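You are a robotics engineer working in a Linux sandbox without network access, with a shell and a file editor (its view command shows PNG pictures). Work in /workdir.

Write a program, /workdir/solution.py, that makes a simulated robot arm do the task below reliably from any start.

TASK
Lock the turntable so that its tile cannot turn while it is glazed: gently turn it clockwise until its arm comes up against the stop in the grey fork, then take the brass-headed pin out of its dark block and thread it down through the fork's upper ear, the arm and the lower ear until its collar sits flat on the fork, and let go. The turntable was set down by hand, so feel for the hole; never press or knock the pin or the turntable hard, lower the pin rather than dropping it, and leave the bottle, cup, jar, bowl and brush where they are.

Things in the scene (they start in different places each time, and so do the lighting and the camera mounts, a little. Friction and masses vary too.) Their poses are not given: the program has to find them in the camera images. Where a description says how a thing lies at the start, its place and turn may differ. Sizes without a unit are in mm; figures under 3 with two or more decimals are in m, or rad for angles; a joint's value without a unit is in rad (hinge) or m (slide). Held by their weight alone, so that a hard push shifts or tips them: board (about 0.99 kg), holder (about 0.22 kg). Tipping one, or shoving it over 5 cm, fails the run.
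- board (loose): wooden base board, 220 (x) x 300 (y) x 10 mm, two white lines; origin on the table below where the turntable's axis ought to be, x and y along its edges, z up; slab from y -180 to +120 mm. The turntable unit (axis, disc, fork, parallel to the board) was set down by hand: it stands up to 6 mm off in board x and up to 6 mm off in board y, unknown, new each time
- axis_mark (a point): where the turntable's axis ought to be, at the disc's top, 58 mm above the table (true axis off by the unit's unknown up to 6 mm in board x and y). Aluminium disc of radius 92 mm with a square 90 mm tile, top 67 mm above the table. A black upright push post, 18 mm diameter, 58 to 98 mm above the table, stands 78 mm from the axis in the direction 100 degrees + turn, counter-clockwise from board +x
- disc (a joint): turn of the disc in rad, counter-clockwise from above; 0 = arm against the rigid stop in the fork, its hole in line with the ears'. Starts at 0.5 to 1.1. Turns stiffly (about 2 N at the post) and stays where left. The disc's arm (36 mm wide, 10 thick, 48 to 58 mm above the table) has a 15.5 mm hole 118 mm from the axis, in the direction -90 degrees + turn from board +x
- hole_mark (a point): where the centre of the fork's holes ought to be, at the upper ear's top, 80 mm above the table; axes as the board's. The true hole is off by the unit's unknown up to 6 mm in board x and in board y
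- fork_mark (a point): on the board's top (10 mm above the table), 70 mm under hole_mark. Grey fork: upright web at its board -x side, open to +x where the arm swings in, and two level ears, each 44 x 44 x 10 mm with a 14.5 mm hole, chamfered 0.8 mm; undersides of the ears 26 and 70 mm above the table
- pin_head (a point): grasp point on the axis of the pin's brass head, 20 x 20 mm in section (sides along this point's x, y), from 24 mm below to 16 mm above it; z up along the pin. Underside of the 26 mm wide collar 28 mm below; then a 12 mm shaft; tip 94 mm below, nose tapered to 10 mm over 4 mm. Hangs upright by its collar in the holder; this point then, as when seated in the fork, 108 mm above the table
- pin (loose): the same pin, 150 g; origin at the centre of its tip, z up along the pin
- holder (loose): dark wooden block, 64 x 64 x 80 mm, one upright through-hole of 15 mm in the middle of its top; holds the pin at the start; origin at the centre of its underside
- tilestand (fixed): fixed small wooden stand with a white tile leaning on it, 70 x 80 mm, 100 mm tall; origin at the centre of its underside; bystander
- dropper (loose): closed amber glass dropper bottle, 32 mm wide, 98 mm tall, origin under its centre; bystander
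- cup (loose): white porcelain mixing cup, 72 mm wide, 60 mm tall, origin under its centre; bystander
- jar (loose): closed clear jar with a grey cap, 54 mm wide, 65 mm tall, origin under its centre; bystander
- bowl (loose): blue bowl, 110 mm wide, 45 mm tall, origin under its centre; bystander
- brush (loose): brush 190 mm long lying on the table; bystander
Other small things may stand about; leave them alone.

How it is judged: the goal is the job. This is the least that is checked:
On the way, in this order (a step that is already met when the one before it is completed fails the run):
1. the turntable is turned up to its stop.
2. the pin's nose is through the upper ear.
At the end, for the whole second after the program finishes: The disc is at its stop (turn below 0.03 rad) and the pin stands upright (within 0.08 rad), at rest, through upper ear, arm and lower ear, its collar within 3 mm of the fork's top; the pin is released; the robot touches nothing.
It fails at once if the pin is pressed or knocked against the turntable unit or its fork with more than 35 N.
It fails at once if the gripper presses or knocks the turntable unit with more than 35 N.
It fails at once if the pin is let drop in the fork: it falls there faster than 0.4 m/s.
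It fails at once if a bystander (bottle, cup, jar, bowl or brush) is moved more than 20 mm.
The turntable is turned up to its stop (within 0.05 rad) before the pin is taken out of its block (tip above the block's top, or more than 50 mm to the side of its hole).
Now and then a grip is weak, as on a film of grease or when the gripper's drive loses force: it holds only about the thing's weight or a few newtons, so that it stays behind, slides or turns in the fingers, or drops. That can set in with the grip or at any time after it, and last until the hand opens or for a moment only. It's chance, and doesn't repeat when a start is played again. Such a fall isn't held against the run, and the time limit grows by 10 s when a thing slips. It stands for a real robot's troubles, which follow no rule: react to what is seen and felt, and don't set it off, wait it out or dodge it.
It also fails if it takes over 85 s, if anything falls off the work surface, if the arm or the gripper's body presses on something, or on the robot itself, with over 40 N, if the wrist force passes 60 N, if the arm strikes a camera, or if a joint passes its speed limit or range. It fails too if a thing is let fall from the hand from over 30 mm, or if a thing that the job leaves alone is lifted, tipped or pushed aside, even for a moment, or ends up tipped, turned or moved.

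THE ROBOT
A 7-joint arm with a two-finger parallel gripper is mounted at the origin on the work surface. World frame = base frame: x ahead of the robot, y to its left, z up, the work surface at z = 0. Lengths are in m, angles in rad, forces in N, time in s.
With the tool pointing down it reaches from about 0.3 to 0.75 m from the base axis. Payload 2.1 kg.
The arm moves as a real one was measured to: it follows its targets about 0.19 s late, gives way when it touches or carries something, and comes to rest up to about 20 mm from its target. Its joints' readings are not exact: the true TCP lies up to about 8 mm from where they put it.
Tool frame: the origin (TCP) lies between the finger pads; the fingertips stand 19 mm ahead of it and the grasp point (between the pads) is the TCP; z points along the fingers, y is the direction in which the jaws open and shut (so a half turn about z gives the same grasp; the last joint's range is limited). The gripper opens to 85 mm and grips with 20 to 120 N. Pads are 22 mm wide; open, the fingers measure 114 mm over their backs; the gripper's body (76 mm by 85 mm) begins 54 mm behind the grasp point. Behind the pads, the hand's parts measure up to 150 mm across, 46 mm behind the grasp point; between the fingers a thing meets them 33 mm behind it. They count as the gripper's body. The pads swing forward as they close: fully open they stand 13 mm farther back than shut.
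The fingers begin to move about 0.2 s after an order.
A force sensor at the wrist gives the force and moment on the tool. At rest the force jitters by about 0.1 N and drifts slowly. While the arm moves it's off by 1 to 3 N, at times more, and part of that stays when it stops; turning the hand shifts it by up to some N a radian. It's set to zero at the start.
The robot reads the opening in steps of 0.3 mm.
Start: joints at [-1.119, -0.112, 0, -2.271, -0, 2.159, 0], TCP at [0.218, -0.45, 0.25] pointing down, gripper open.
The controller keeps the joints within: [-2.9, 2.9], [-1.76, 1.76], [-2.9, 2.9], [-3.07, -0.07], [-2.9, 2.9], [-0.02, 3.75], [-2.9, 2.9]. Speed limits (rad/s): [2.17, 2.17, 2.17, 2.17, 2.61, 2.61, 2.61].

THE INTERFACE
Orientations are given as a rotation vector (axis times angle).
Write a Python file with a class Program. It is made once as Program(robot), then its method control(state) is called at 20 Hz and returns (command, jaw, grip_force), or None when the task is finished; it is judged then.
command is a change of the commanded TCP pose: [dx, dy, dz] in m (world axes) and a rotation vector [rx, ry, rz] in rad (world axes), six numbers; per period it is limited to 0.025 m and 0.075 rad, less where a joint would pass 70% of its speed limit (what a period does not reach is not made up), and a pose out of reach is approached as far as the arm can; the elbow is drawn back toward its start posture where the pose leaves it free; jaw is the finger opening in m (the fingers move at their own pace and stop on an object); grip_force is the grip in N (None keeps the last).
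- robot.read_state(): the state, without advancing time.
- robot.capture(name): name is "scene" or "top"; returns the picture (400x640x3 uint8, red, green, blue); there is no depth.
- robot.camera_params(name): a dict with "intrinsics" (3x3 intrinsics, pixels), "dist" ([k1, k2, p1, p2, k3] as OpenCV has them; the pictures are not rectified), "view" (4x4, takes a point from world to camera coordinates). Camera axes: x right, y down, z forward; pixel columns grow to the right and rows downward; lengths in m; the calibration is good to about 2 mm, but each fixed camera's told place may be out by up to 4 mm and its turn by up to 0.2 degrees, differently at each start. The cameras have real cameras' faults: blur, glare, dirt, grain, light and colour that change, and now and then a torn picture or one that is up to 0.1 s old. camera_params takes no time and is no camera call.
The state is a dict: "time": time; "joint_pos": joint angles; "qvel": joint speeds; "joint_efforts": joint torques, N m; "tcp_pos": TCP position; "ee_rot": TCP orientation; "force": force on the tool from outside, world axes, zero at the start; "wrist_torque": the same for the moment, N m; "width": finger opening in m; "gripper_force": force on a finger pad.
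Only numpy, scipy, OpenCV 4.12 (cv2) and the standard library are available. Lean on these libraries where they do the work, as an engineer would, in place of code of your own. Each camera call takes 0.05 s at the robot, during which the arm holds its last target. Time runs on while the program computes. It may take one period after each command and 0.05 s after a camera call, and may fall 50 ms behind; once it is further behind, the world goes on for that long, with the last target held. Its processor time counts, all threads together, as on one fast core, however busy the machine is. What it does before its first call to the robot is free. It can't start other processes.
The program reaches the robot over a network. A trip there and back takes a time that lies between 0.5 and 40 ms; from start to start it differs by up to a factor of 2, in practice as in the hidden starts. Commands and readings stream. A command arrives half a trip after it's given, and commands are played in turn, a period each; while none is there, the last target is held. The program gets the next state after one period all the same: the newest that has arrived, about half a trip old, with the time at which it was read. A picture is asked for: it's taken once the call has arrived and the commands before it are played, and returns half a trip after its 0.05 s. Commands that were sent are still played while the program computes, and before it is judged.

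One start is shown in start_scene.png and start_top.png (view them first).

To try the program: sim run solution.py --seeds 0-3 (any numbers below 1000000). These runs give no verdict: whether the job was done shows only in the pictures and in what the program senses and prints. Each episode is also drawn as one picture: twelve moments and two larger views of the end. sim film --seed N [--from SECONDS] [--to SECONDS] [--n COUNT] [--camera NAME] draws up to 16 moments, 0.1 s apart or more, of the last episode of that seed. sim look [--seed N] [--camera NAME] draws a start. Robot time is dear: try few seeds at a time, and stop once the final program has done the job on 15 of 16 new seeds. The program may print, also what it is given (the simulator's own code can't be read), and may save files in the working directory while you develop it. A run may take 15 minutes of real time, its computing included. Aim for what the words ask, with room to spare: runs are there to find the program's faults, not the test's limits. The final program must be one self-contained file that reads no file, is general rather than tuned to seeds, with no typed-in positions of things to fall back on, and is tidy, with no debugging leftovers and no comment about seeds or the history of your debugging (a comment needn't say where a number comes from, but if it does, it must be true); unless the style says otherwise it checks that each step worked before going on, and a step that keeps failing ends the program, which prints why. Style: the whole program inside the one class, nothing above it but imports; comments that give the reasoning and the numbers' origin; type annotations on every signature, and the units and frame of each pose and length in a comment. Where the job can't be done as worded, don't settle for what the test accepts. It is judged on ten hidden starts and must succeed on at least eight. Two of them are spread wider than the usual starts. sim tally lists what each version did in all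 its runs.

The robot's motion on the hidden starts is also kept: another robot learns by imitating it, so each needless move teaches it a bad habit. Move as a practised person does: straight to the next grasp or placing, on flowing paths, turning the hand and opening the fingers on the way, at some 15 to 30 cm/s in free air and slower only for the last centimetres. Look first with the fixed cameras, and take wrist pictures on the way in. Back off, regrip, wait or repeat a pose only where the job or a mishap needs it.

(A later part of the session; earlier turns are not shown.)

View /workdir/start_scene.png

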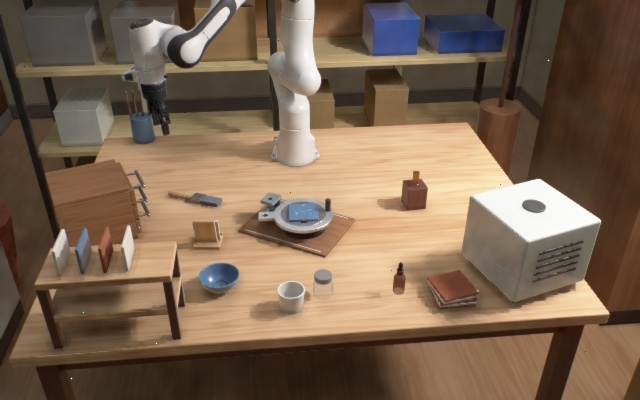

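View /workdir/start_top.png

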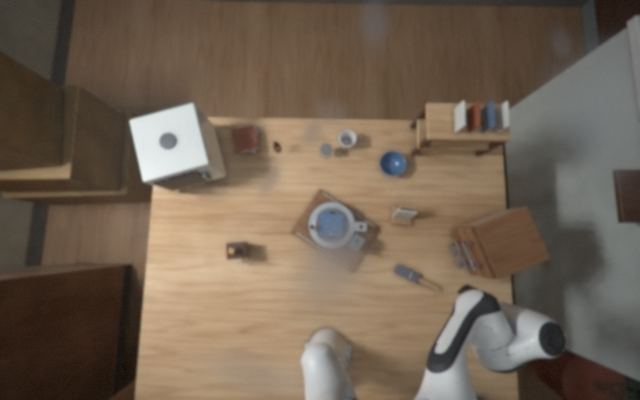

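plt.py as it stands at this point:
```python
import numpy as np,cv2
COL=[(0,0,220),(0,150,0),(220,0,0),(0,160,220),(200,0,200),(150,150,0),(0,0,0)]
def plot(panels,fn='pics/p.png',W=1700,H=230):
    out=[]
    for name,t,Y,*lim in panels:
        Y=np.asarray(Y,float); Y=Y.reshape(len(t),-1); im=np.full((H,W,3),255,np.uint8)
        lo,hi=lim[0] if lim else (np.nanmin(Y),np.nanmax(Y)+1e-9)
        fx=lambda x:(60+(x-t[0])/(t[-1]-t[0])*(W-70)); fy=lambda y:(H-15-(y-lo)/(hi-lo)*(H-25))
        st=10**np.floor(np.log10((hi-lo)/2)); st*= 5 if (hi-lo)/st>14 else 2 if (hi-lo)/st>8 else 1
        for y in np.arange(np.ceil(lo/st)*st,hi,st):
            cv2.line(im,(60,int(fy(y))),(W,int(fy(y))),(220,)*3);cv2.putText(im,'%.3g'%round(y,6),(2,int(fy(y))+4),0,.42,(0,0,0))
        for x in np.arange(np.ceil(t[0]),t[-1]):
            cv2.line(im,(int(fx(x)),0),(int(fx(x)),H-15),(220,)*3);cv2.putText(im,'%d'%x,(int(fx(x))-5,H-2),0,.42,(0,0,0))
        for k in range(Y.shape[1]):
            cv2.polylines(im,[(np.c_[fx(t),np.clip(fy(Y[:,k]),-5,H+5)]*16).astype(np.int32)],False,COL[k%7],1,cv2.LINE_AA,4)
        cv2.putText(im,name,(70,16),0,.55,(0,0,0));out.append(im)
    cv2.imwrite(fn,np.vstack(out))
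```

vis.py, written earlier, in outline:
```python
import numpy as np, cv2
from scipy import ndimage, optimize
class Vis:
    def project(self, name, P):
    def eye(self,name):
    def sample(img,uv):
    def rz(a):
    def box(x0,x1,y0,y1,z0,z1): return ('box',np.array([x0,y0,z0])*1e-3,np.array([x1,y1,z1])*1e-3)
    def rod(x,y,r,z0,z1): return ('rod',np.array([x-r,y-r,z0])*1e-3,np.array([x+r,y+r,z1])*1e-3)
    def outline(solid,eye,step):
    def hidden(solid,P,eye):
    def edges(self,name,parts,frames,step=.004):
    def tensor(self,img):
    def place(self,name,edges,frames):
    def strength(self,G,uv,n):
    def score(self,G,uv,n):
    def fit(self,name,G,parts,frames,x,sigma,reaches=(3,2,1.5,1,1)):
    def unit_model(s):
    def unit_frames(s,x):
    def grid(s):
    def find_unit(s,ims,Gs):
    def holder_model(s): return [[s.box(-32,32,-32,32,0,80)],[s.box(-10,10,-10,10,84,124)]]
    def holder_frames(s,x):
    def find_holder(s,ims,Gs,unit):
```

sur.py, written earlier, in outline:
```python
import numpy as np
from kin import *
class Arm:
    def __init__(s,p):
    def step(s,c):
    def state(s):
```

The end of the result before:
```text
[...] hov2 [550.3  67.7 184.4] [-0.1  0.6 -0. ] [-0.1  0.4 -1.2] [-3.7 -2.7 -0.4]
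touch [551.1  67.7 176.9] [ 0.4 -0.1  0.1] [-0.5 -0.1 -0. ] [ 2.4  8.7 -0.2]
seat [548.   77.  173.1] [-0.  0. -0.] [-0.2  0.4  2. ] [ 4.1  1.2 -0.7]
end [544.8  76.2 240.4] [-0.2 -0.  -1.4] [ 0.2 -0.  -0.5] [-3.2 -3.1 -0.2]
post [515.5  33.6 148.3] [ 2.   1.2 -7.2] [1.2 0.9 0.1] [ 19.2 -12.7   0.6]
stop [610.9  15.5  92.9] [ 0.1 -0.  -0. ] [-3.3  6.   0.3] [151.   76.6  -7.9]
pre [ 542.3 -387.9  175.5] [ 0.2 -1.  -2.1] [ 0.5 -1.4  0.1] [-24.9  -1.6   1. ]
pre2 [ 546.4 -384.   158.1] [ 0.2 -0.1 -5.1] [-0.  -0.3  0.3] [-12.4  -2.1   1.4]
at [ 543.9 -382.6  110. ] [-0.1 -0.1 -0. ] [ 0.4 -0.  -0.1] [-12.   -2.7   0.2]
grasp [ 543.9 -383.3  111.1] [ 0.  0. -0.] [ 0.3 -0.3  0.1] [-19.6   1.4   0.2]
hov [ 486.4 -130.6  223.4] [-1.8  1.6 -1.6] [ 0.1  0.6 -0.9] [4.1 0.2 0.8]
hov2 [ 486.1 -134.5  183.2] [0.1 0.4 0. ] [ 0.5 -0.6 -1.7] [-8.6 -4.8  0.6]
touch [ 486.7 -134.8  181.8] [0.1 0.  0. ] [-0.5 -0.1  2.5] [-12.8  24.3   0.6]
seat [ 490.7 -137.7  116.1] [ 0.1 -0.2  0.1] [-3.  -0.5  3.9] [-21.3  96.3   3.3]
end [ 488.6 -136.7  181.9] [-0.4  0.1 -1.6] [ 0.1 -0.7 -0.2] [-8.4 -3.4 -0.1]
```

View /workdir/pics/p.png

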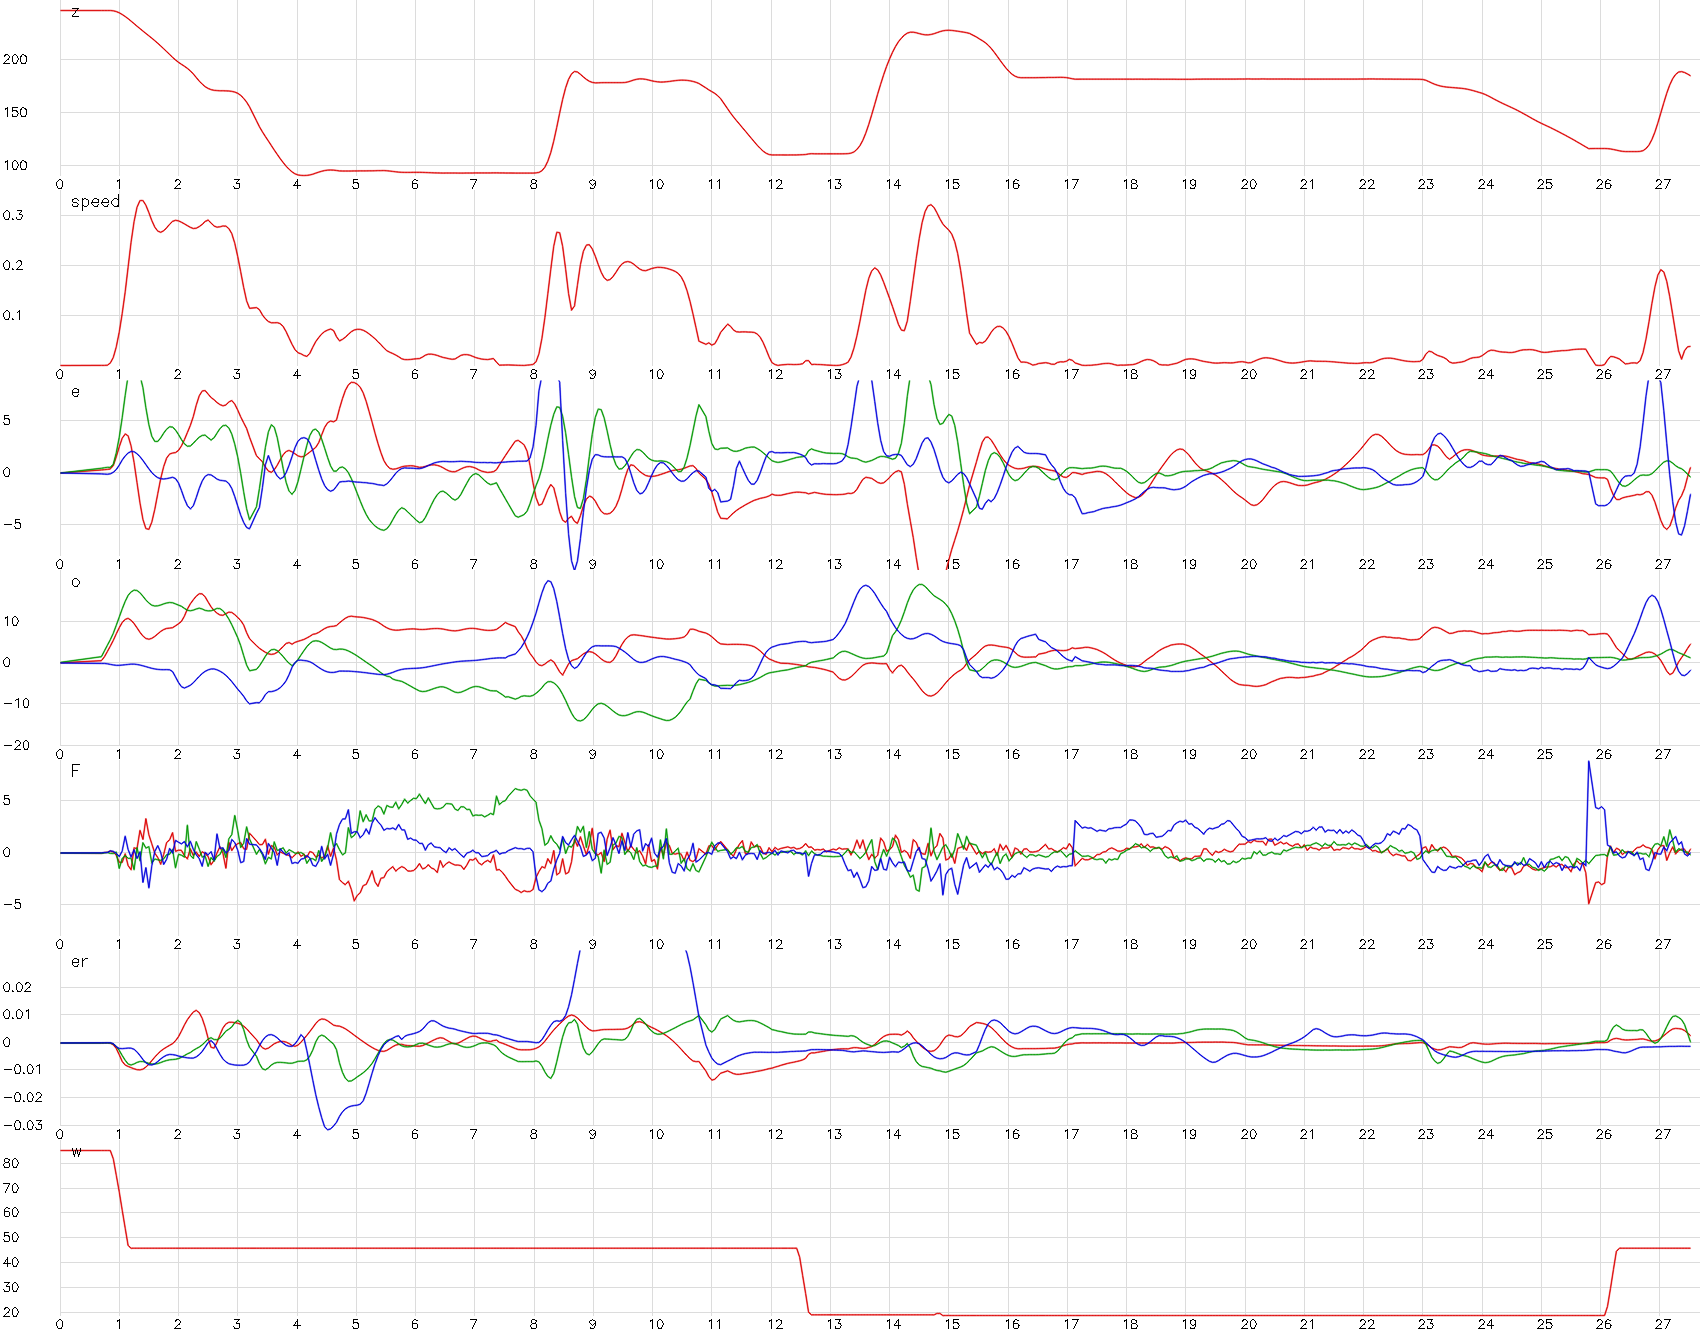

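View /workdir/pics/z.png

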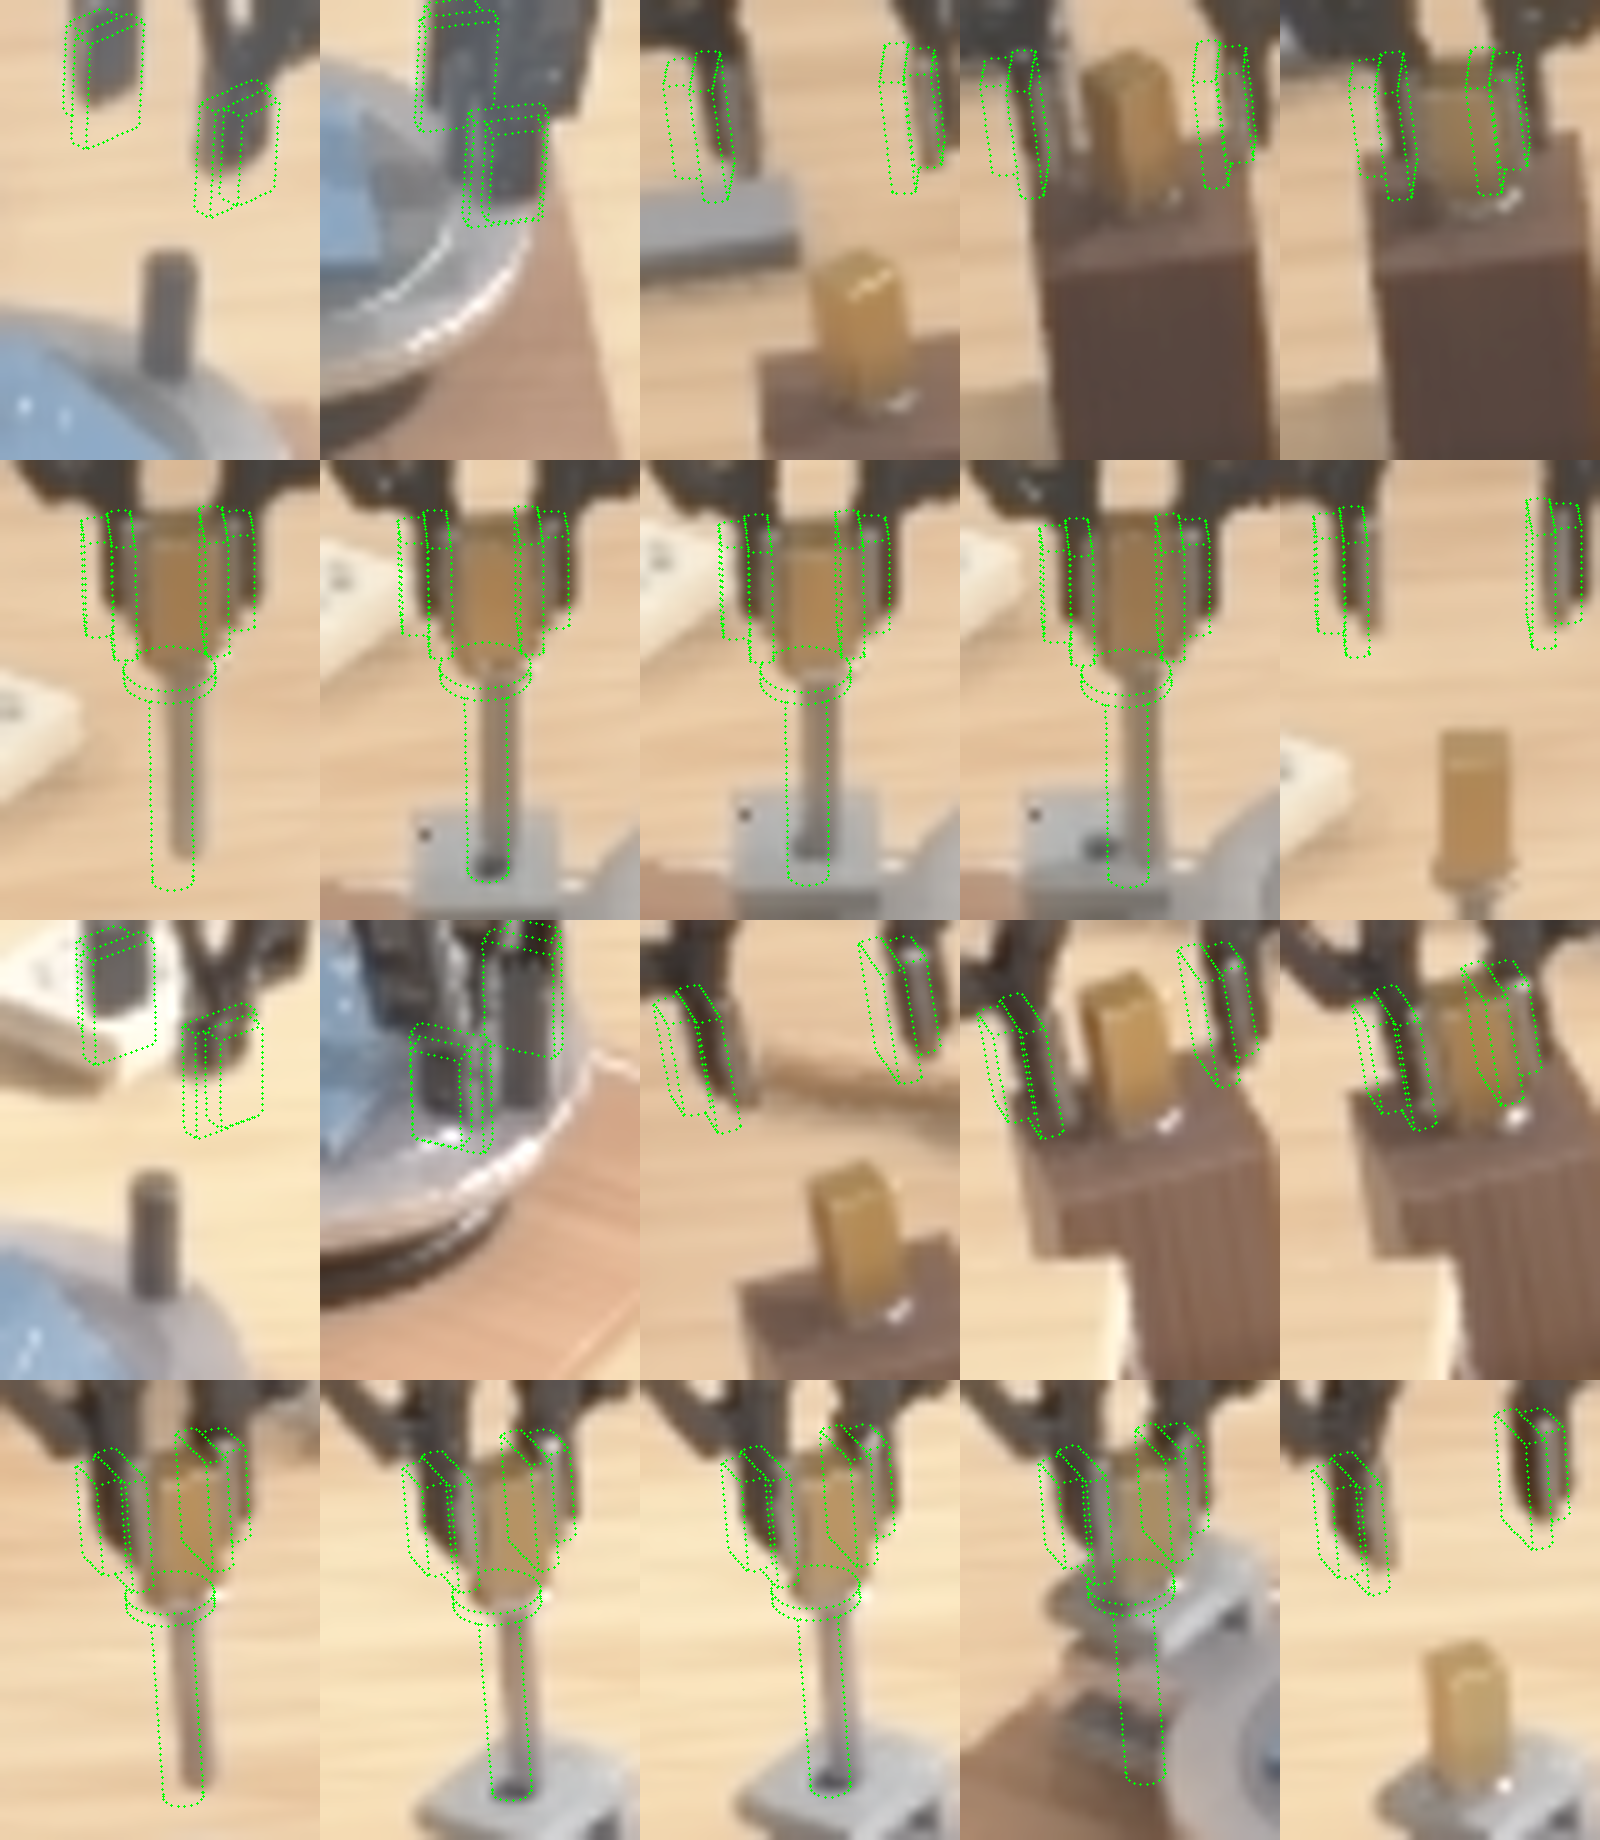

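```bash
cd /workdir; cat > t7.py <<'E'
import pickle,glob,sys,numpy as np
from plt import plot
P=[]
for f in sorted(glob.glob('data/r_*.pkl'))[-2:]:
    L=[l for l in pickle.load(open(f,'rb'))['log'] if 12<l[0]['time']<27.5];G=lambda k:np.array([l[0][k] for l in L]);t=G('time')
    P+=[('gf',t,G('gripper_force')),('w',t,G('width')*1e3,(18,23)),('M',t,G('wrist_torque'),(-.6,.6)),('xyz',t,(G('tcp_pos')-G('tcp_pos')[110])*1e3,(-12,12))]
plot(P,H=190)
E
python3 t7.py
```

View /workdir/pics/p.png

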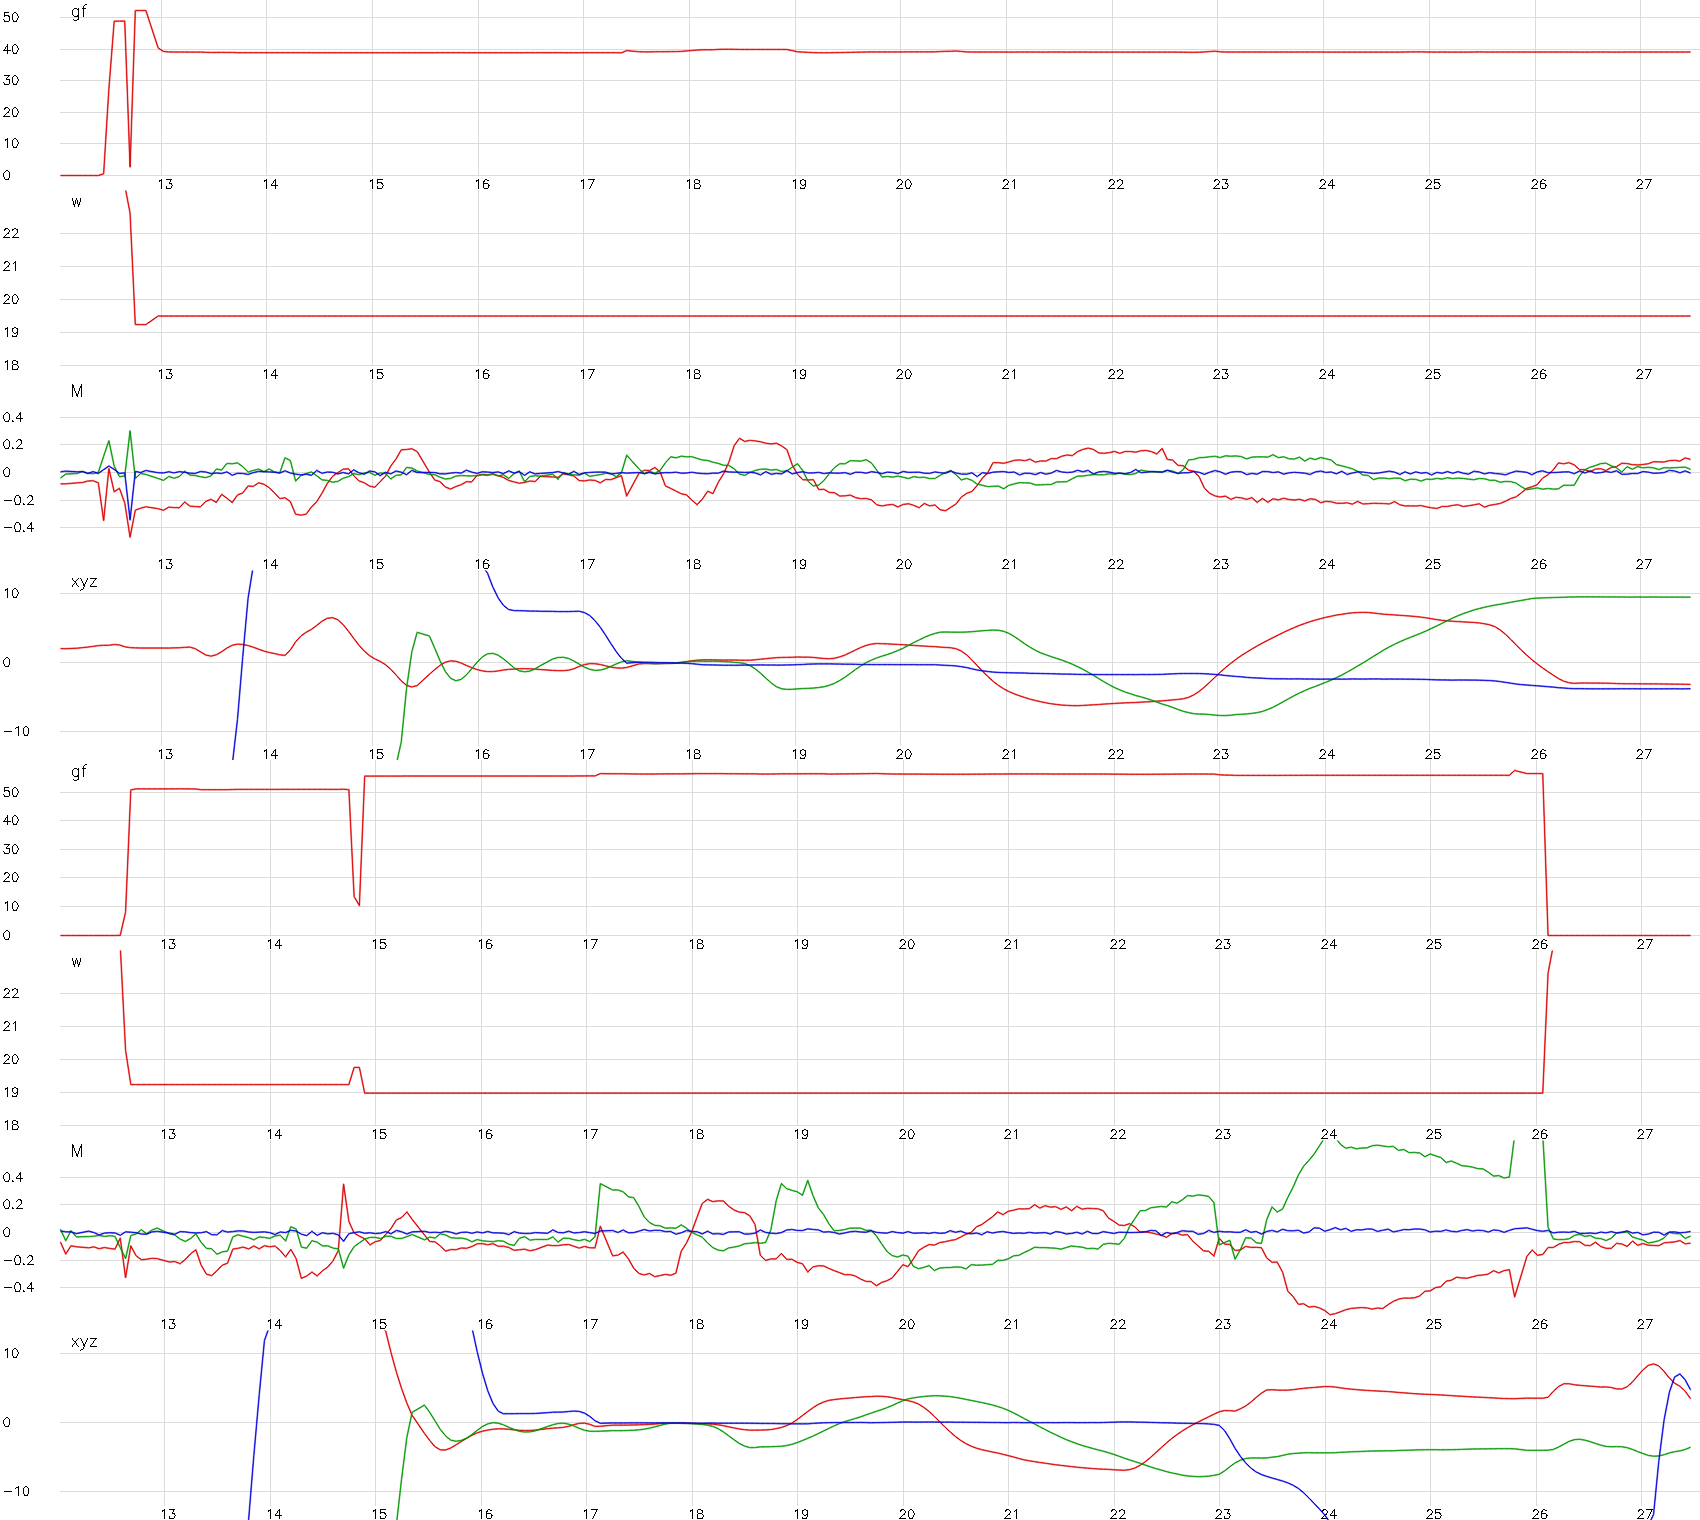

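```bash
cd /workdir; cat >> vis.py <<'E'
    def spot(s,im,bg,solids,cut,frame,reach=(7,9)):
        Rm,o=frame; anchor=s.project('scene',o); corner=np.round(anchor).astype(int)-24
        cover=lambda q:cv2.resize(s.mask(q,frame,corner,(48,48)),(48,48),interpolation=cv2.INTER_AREA).astype(np.float32)/255
        a=cv2.GaussianBlur(cover(solids),(0,0),.85)
        win=cv2.dilate((a>.4).astype(np.uint8),np.ones((7,7),np.uint8)).astype(bool)&(cv2.dilate(cover(cut),np.ones((3,3)))<.05)
        v,u=np.nonzero(win); al=a[win][:,None]; pts=np.c_[u,v]+16.
        I,B=(cv2.GaussianBlur(cv2.getRectSubPix(x.astype(np.float32),(80,80),tuple(corner+23.5)) if 0 else np.stack([cv2.getRectSubPix(np.ascontiguousarray(x[...,c]).astype(np.float32),(80,80),tuple(corner+23.5)) for c in range(3)],-1),(0,0),.6) for x in (im,bg))
        best=np.zeros(2)
        for step,n in ((1,reach),(.25,(3,3))):
            sh=best+step*np.stack(np.meshgrid(np.arange(-n[0],n[0]+1),np.arange(-n[1],n[1]+1)),-1).reshape(-1,2)
            uv=(pts+sh[:,None]).astype(np.float32); i,b=(cv2.remap(x,uv,None,cv2.INTER_CUBIC) for x in (I,B))
            out=(al<.05); g=(i*out).sum(1,keepdims=True)/(b*out).sum(1,keepdims=True); D=i-g*b; r=D+al*g*b
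            r=r-al*(r*al).sum(1,keepdims=True)/(al*al).sum()
            q=1-(r*r).sum((1,2))/((D*D).sum((1,2))+len(al)*30); best=sh[q.argmax()]
        return best,q.max()
E
cat > t8.py <<'E'
import pickle,glob,numpy as np,cv2,sys,time
from vis import Vis
from scipy.spatial.transform import Rotation as R
np.set_printoptions(precision=2,suppress=True,linewidth=200)
for f in sorted(glob.glob('data/r_*.pkl'))[-2:]:
  d=pickle.load(open(f,'rb'));v=Vis();v.cams=d['cams'];bg=np.median(d['notes']['raw']['scene'],0)
  for tag,s0,s,a in d['pics']:
    w=s['width']*500;tip=19-13*(w/42.5)**2.3;Rm=R.from_rotvec(s['ee_rot']).as_matrix()
    F=[v.box(-11,11,w,w+6.5,tip-40,tip),v.box(-11,11,-w-6.5,-w,tip-40,tip),v.box(-7.5,7.5,w+6.5,w+13,tip-40,tip-6),v.box(-7.5,7.5,-w-13,-w-6.5,tip-40,tip-6)]
    cut=[v.box(-11,11,w-10,w+30,-70,tip-38),v.box(-11,11,-w-30,-w+10,-70,tip-38)]
    t0=time.time();x,q=v.spot(a,bg,F,cut,(Rm,s['tcp_pos']));print(tag,x,'%.2f'%q,(s['tcp_pos']-s0['tcp_pos'])*1e3,'%.3f'%(time.time()-t0),end=' ')
    if tag[:3] in('hov','tou','sea'):
        x,q=v.spot(a,d['pics'][2][3],[v.rod(0,0,6,-60,-4),v.rod(0,0,5,-4,0)],[v.box(-10,10,-30,30,-90,-52)],(Rm,s['tcp_pos']+Rm[:,2]*.098));print('   pin',x,'%.2f'%q,end='')
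    print()
E
python3 t8.py
cat > refit.py <<'E'
import pickle,glob,numpy as np,sur
from sur import *
from scipy.optimize import least_squares;from multiprocessing import Pool
from plt import plot
L0,_=pickle.load(open('data/ident.pkl','rb'));LS=[L0]
for f in sorted(glob.glob('data/r_*.pkl'))[:2]:
    L=pickle.load(open(f,'rb'))['log'];out=[];pp=None
    for st,pos,e,o in L:
        if st['time']>17:break
        p=pos+o[:3]
        out.append((st,p,o,e))
    LS.append(out)
E
```

```text
post [ 0.25 -4.  ] 0.97 [ 1.9   1.03 -7.2 ] 0.063 
stop [ 2. -2.] 0.60 [ 0.08 -0.02 -0.02] 0.038 
pre [ 2.75 -2.25] 0.98 [-0.11 -1.11 -1.9 ] 0.045 
pre2 [ 2.5  -3.25] 0.97 [-0.32 -0.3  -5.39] 0.035 
at [ 2.5  -2.25] 0.88 [ 0.02  0.07 -0.  ] 0.032 
grasp [ 2.   -4.25] 0.82 [ 0.    0.01 -0.01] 0.028 
hov [ 1.25 -5.  ] 0.57 [ 0.84  0.64 -1.75] 0.029    pin [ 1.25 -3.  ] 0.97
hov2 [ 1.   -3.25] 0.64 [-0.07  0.63 -0.01] 0.029    pin [ 1.25 -2.  ] 0.92
touch [ 1.25 -4.25] 0.64 [ 0.38 -0.12  0.09] 0.029    pin [ 1.25 -1.  ] 0.91
seat [ 1.25 -5.  ] 0.55 [-0.01  0.02 -0.01] 0.027    pin [1.25 0.  ] 0.90
end [ 1.25 -2.5 ] 0.96 [-0.23 -0.02 -1.39] 0.034 
post [ 0.   -5.25] 0.94 [ 2.01  1.25 -7.17] 0.030 
stop [-1.25 -3.75] 0.63 [ 0.07 -0.05 -0.02] 0.024 
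pre [ 1.75 -2.5 ] 0.96 [ 0.23 -1.04 -2.15] 0.031 
pre2 [ 1.5 -3. ] 0.96 [ 0.2  -0.12 -5.08] 0.029 
at [ 1.5  -1.75] 0.93 [-0.06 -0.06 -0.02] 0.029 
grasp [ 1.25 -4.  ] 0.82 [ 0.02  0.02 -0.  ] 0.031 
hov [ 0.5  -3.25] 0.72 [-1.78  1.56 -1.59] 0.031    pin [ 1.25 -1.5 ] 0.96
hov2 [ 0.5 -3.5] 0.72 [0.1  0.35 0.03] 0.025    pin [ 0.75 -8.5 ] 0.78
touch [ 0.75 -3.25] 0.73 [0.13 0.05 0.03] 0.029    pin [ 0.75 -9.25] 0.74
seat [ 0.25 -4.5 ] 0.75 [ 0.1  -0.21  0.13] 0.028    pin [-3.   -8.25] 0.71
end [ 0.75 -2.5 ] 0.96 [-0.43  0.11 -1.56] 0.032
```

```bash
cd /workdir; cat > t9.py <<'E'
import pickle,glob,numpy as np,cv2
from vis import Vis
np.set_printoptions(precision=2,suppress=True,linewidth=200)
D=[pickle.load(open(f,'rb')) for f in sorted(glob.glob('data/g_*.pkl'))];RES=pickle.load(open('data/res.pkl','rb'));A=[];B=[];n='scene'
Y,X=np.meshgrid(np.arange(-40,40.1,.25),np.arange(-40,40.1,.25))
for d,(u,f) in zip(D,RES):
    v=Vis(); v.cams={n:d[n+'_p'] for n in ('scene','top')};im=np.median(d[n][:3],0).astype(np.float32);x=u[n][0];G=v.tensor(im)
    x2,_=v.fit(n,G,v.unit_model()[1:],lambda y:v.unit_frames([*y,0,0])[1:],x[:4],(.01,.01,.1,.1))
    hole=lambda x:np.r_[x[:2],.08]+v.rz(x[2])@[0,-.118,0]
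    for L,a,z in((A,x[2],.08),(B,x[2]+x[3],.058)):
        P=np.stack([X,Y-118,0*X],-1)*1e-3@v.rz(a).T+np.r_[x[:2],z];r=v.sample(im,v.project(n,P));L.append(r*150/np.median(r[100:220,100:220]))
    g=A[-1].mean(2);rr=np.hypot(X,Y);w=np.maximum(np.median(g[(rr>11)&(rr<16)])*.9-g,0)*(rr<12);c=v.rz(x[2])[:2,:2]@[(w*X).sum()/w.sum(),(w*Y).sum()/w.sum()]
    y,_=v.fit(n,G,[[v.box(-30,22,-22,22,70,80),v.rod(0,0,7.25,80,80)]],lambda y:[(v.rz(x[2]),np.r_[y,0])],hole(x)[:2],(.003,.003),(1,1,1))
    print('blob',c,'ear',(y-hole(x)[:2])*1e3,'noboard',(hole(x2)-hole(x))[:2]*1e3,'top yaw %.3f'%(u['top'][0][2]-x[2]),(x2-x[:4])[2:]*100)
o=[]
for L in(A,B):
    a=cv2.resize(np.mean(L,0)[...,::-1].clip(0,255).astype('uint8'),None,fx=2,fy=2)
    for k in range(0,641,80):cv2.line(a,(k,0),(k,641),(0,255,0));cv2.line(a,(0,k),(641,k),(0,255,0))
    o.append(a)
cv2.imwrite('pics/z.png',np.hstack(o))
E
python3 t9.py
```

View /workdir/pics/z.png

```text
blob [-1.36  0.27] ear [-1.36  0.21] noboard [-1.94  0.63] top yaw -0.027 [-1.31  1.4 ]
blob [2.35 2.28] ear [-0.63  0.28] noboard [-0.73 -0.27] top yaw 0.003 [-0.85  0.81]
blob [0.66 0.99] ear [ 0.57 -0.28] noboard [0.68 0.1 ] top yaw -0.026 [ 0.92 -1.37]
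blob [-0.26  0.93] ear [0.06 0.24] noboard [-0.29  0.03] top yaw 0.003 [-0.2   0.14]
blob [ 1.54 -1.27] ear [ 0.84 -0.87] noboard [ 0.91 -1.2 ] top yaw 0.016 [ 1.87 -1.34]
blob [0.41 1.41] ear [-1.56  0.08] noboard [-2.39  0.05] top yaw -0.003 [-2.35  2.18]
blob [-1.08  0.64] ear [-1.78 -0.03] noboard [-2.08  0.26] top yaw -0.048 [-2.09  1.96]
blob [-0.68  0.51] ear [-0.37 -0.55] noboard [-3.9   0.56] top yaw -0.014 [-3.01  3.02]
blob [0.99 3.03] ear [0.38 1.04] noboard [1.8  0.79] top yaw -0.001 [ 2.   -1.86]
blob [0.3 0.9] ear [0.1  0.96] noboard [-0.04  0.03] top yaw -0.046 [-0.09  0.05]
blob [0.03 1.18] ear [-0.13  0.3 ] noboard [-2.06  0.24] top yaw -0.019 [-1.79  1.84]
blob [-0.15  0.53] ear [-0.86  0.65] noboard [-0.67  0.74] top yaw 0.002 [-0.95  0.67]
blob [1.43 2.75] ear [-1.89  1.13] noboard [-0.6 -0. ] top yaw -0.005 [-0.39  0.42]
blob [0.18 1.11] ear [-0.61  0.8 ] noboard [-0.79 -0.09] top yaw -0.001 [-0.71  0.69]
```

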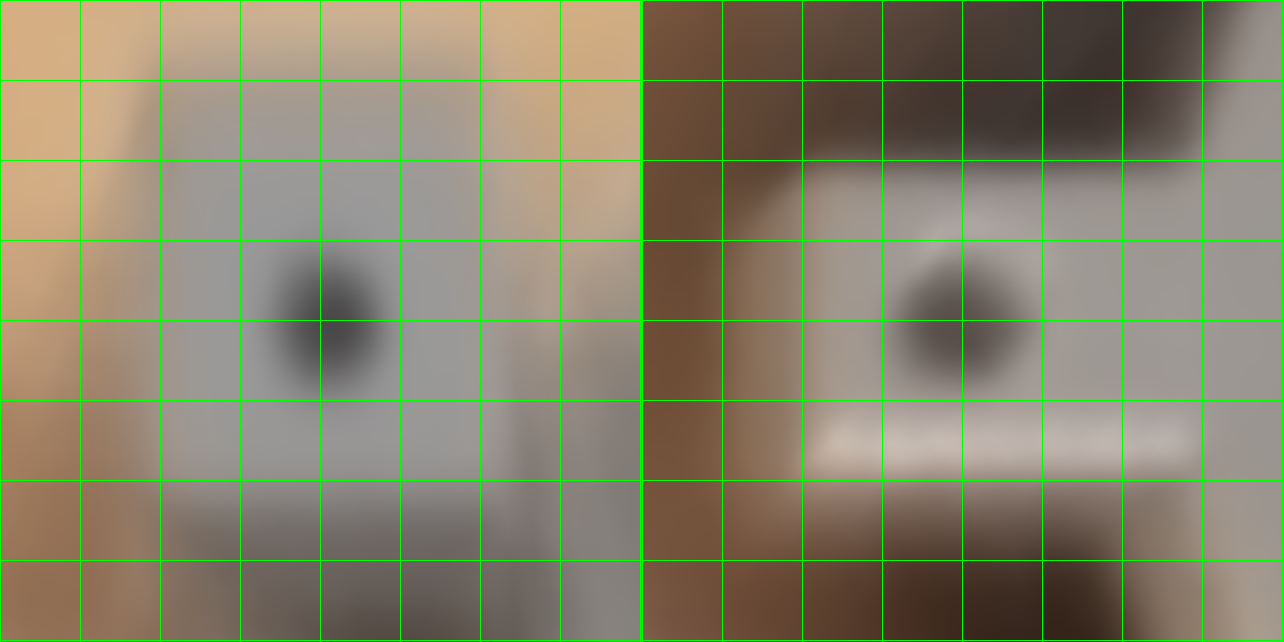

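```bash
cd /workdir; cat > t10.py <<'E'
import pickle,glob,numpy as np,cv2,time
from vis import Vis
np.set_printoptions(precision=2,suppress=True,linewidth=200)
D=[pickle.load(open(f,'rb')) for f in sorted(glob.glob('data/g_*.pkl'))]
RES=pickle.load(open('data/res.pkl','rb'));rows=[]
for i,(d,(u,f)) in enumerate(zip(D,RES)):
    v=Vis(); v.cams={n:d[n+'_p'] for n in ('scene','top')}; n='scene'
    im=np.median(d[n][:3],0).astype(np.float32); x=f[n][0];t0=time.time()
    o=np.r_[x[:2],0];cc=v.project(n,o+[0,0,.112]);c=np.round(cc).astype(int)-12
    def cov(q,a): return cv2.GaussianBlur(cv2.resize(v.mask(q,(v.rz(a),o),c,(24,24),6),(24,24),interpolation=cv2.INTER_AREA).astype(np.float32)/255,(0,0),.6)
    yy,xx=np.mgrid[:24,:24];m=(np.abs(xx+c[0]-cc[0])<7)&(yy+c[1]-cc[1]<4)&(yy+c[1]-cc[1]>-8)
    sh=np.stack(np.meshgrid([-.5,-.25,0,.25,.5],[-.5,0,.5]),-1).reshape(-1,1,2)
    I=cv2.remap(im,(np.c_[xx[m],yy[m]]+c+sh).astype(np.float32),None,cv2.INTER_CUBIC)
    blk=cov([v.box(-32,32,-32,32,0,80)],x[2]);view=np.arctan2(*(v.eye(n)-o)[1::-1]);A=view-np.arange(12)*np.pi/24;rs=[]
    for a in A:
        body=cov([v.box(-9.8,9.8,-8,8,84,123.5),v.box(-8,8,-9.8,9.8,84,123.5)],a);top=cov([v.box(-9,9,-9,9,123.5,123.5)],a);face=cov([v.box(9,9,-9,9,84,123)],a)
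        M=np.stack([1-body,(1-body)*blk,body,top,face,body*(yy-12)/6],-1)[m]
        r=I-M@(np.linalg.pinv(M,1e-3)@I);rs.append(np.sqrt(np.abs(r).mean(2)+1).mean(1).min())
    rs=np.array(rs);a=A[rs.argmin()];print(i,'%.2f'%(a%(np.pi/2)),rs/rs.min(),time.time()-t0)
    b=im[c[1]:c[1]+24,c[0]+2:c[0]+22,::-1]; b=cv2.resize((b*200/np.percentile(b,95)).clip(0,255).astype('uint8'),None,fx=12,fy=12,interpolation=cv2.INTER_CUBIC);b0=b.copy()
    fr=[(v.rz(a),o)];uv,_=v.place(n,v.edges(n,[[v.box(-9.5,9.5,-9.5,9.5,84,123.5)]],fr,.002),fr)
    for p in (uv-c-[2,0]+.5)*12-.5: cv2.circle(b,tuple(np.round(p).astype(int)),1,(0,255,0),-1)
    rows.append(np.vstack([b0,b]))
cv2.imwrite('pics/z.png',np.vstack([np.hstack(rows[:7]),np.hstack(rows[7:14])]))
E
python3 t10.py
```

View /workdir/pics/z.png

```text
0 0.08 [1.14 1.12 1.07 1.05 1.05 1.04 1.03 1.02 1.01 1.   1.02 1.07] 0.016339540481567383
1 1.48 [1.03 1.02 1.02 1.01 1.02 1.03 1.03 1.03 1.02 1.01 1.   1.01] 0.008198022842407227
2 1.19 [1.06 1.04 1.02 1.01 1.   1.   1.01 1.01 1.02 1.02 1.03 1.05] 0.0080718994140625
3 1.21 [1.   1.11 1.23 1.36 1.47 1.55 1.59 1.57 1.49 1.38 1.23 1.09] 0.008351325988769531
4 0.42 [1.1  1.17 1.15 1.15 1.16 1.16 1.15 1.14 1.12 1.07 1.   1.04] 0.0077478885650634766
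5 0.95 [1.08 1.08 1.05 1.03 1.01 1.   1.   1.   1.01 1.03 1.04 1.06] 0.00821375846862793
6 1.32 [1.   1.01 1.09 1.19 1.31 1.39 1.44 1.46 1.4  1.31 1.19 1.08] 0.008123397827148438
7 0.56 [1.07 1.1  1.07 1.05 1.04 1.02 1.01 1.01 1.   1.01 1.03 1.07] 0.008089065551757812
8 1.20 [1.   1.09 1.16 1.24 1.33 1.4  1.45 1.49 1.46 1.38 1.28 1.12] 0.00799870491027832
9 0.42 [1.17 1.15 1.11 1.09 1.07 1.04 1.01 1.   1.01 1.02 1.05 1.11] 0.009438276290893555
10 0.89 [1.21 1.1  1.05 1.   1.02 1.04 1.07 1.11 1.14 1.13 1.14 1.17] 0.008592605590820312
11 0.24 [1.14 1.16 1.11 1.09 1.08 1.06 1.04 1.02 1.   1.01 1.04 1.07] 0.007828474044799805
12 1.25 [1.   1.01 1.05 1.09 1.14 1.17 1.19 1.2  1.19 1.15 1.11 1.04] 0.008051395416259766
13 1.37 [1.11 1.02 1.   1.1  1.18 1.22 1.24 1.25 1.24 1.2  1.13 1.05] 0.009557962417602539
```

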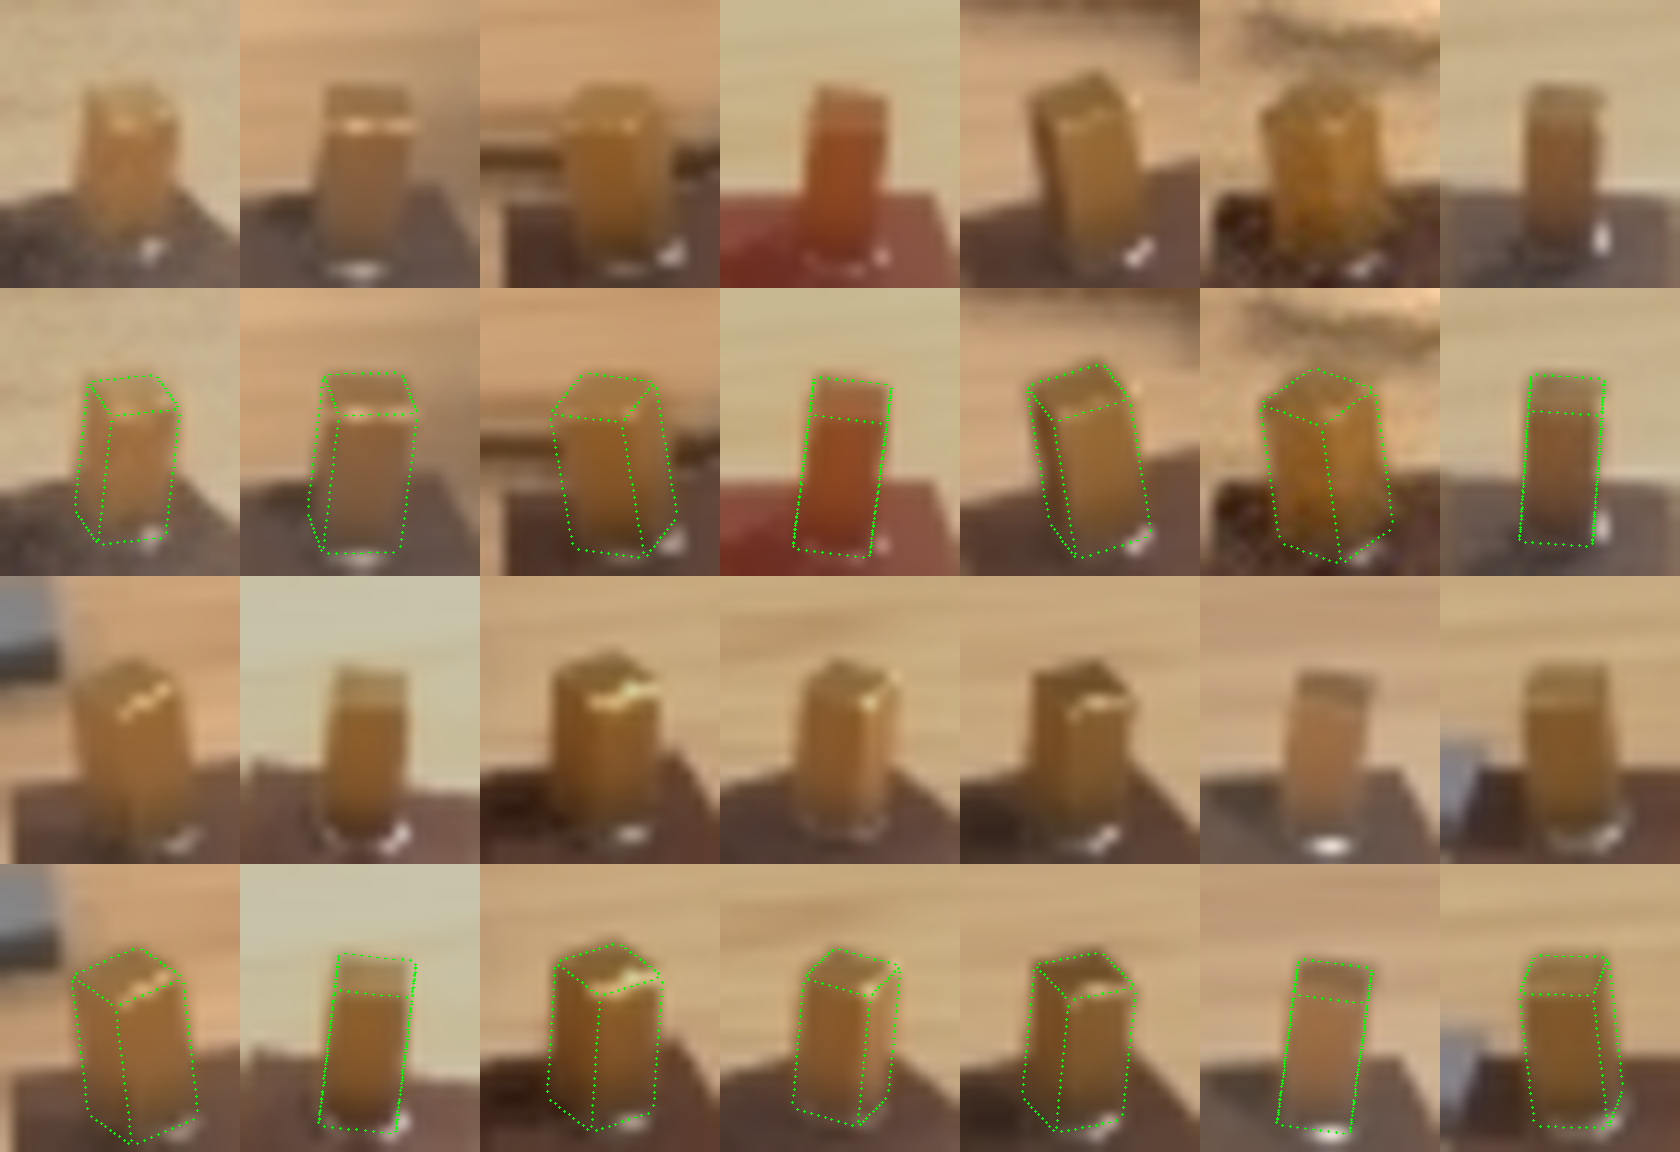

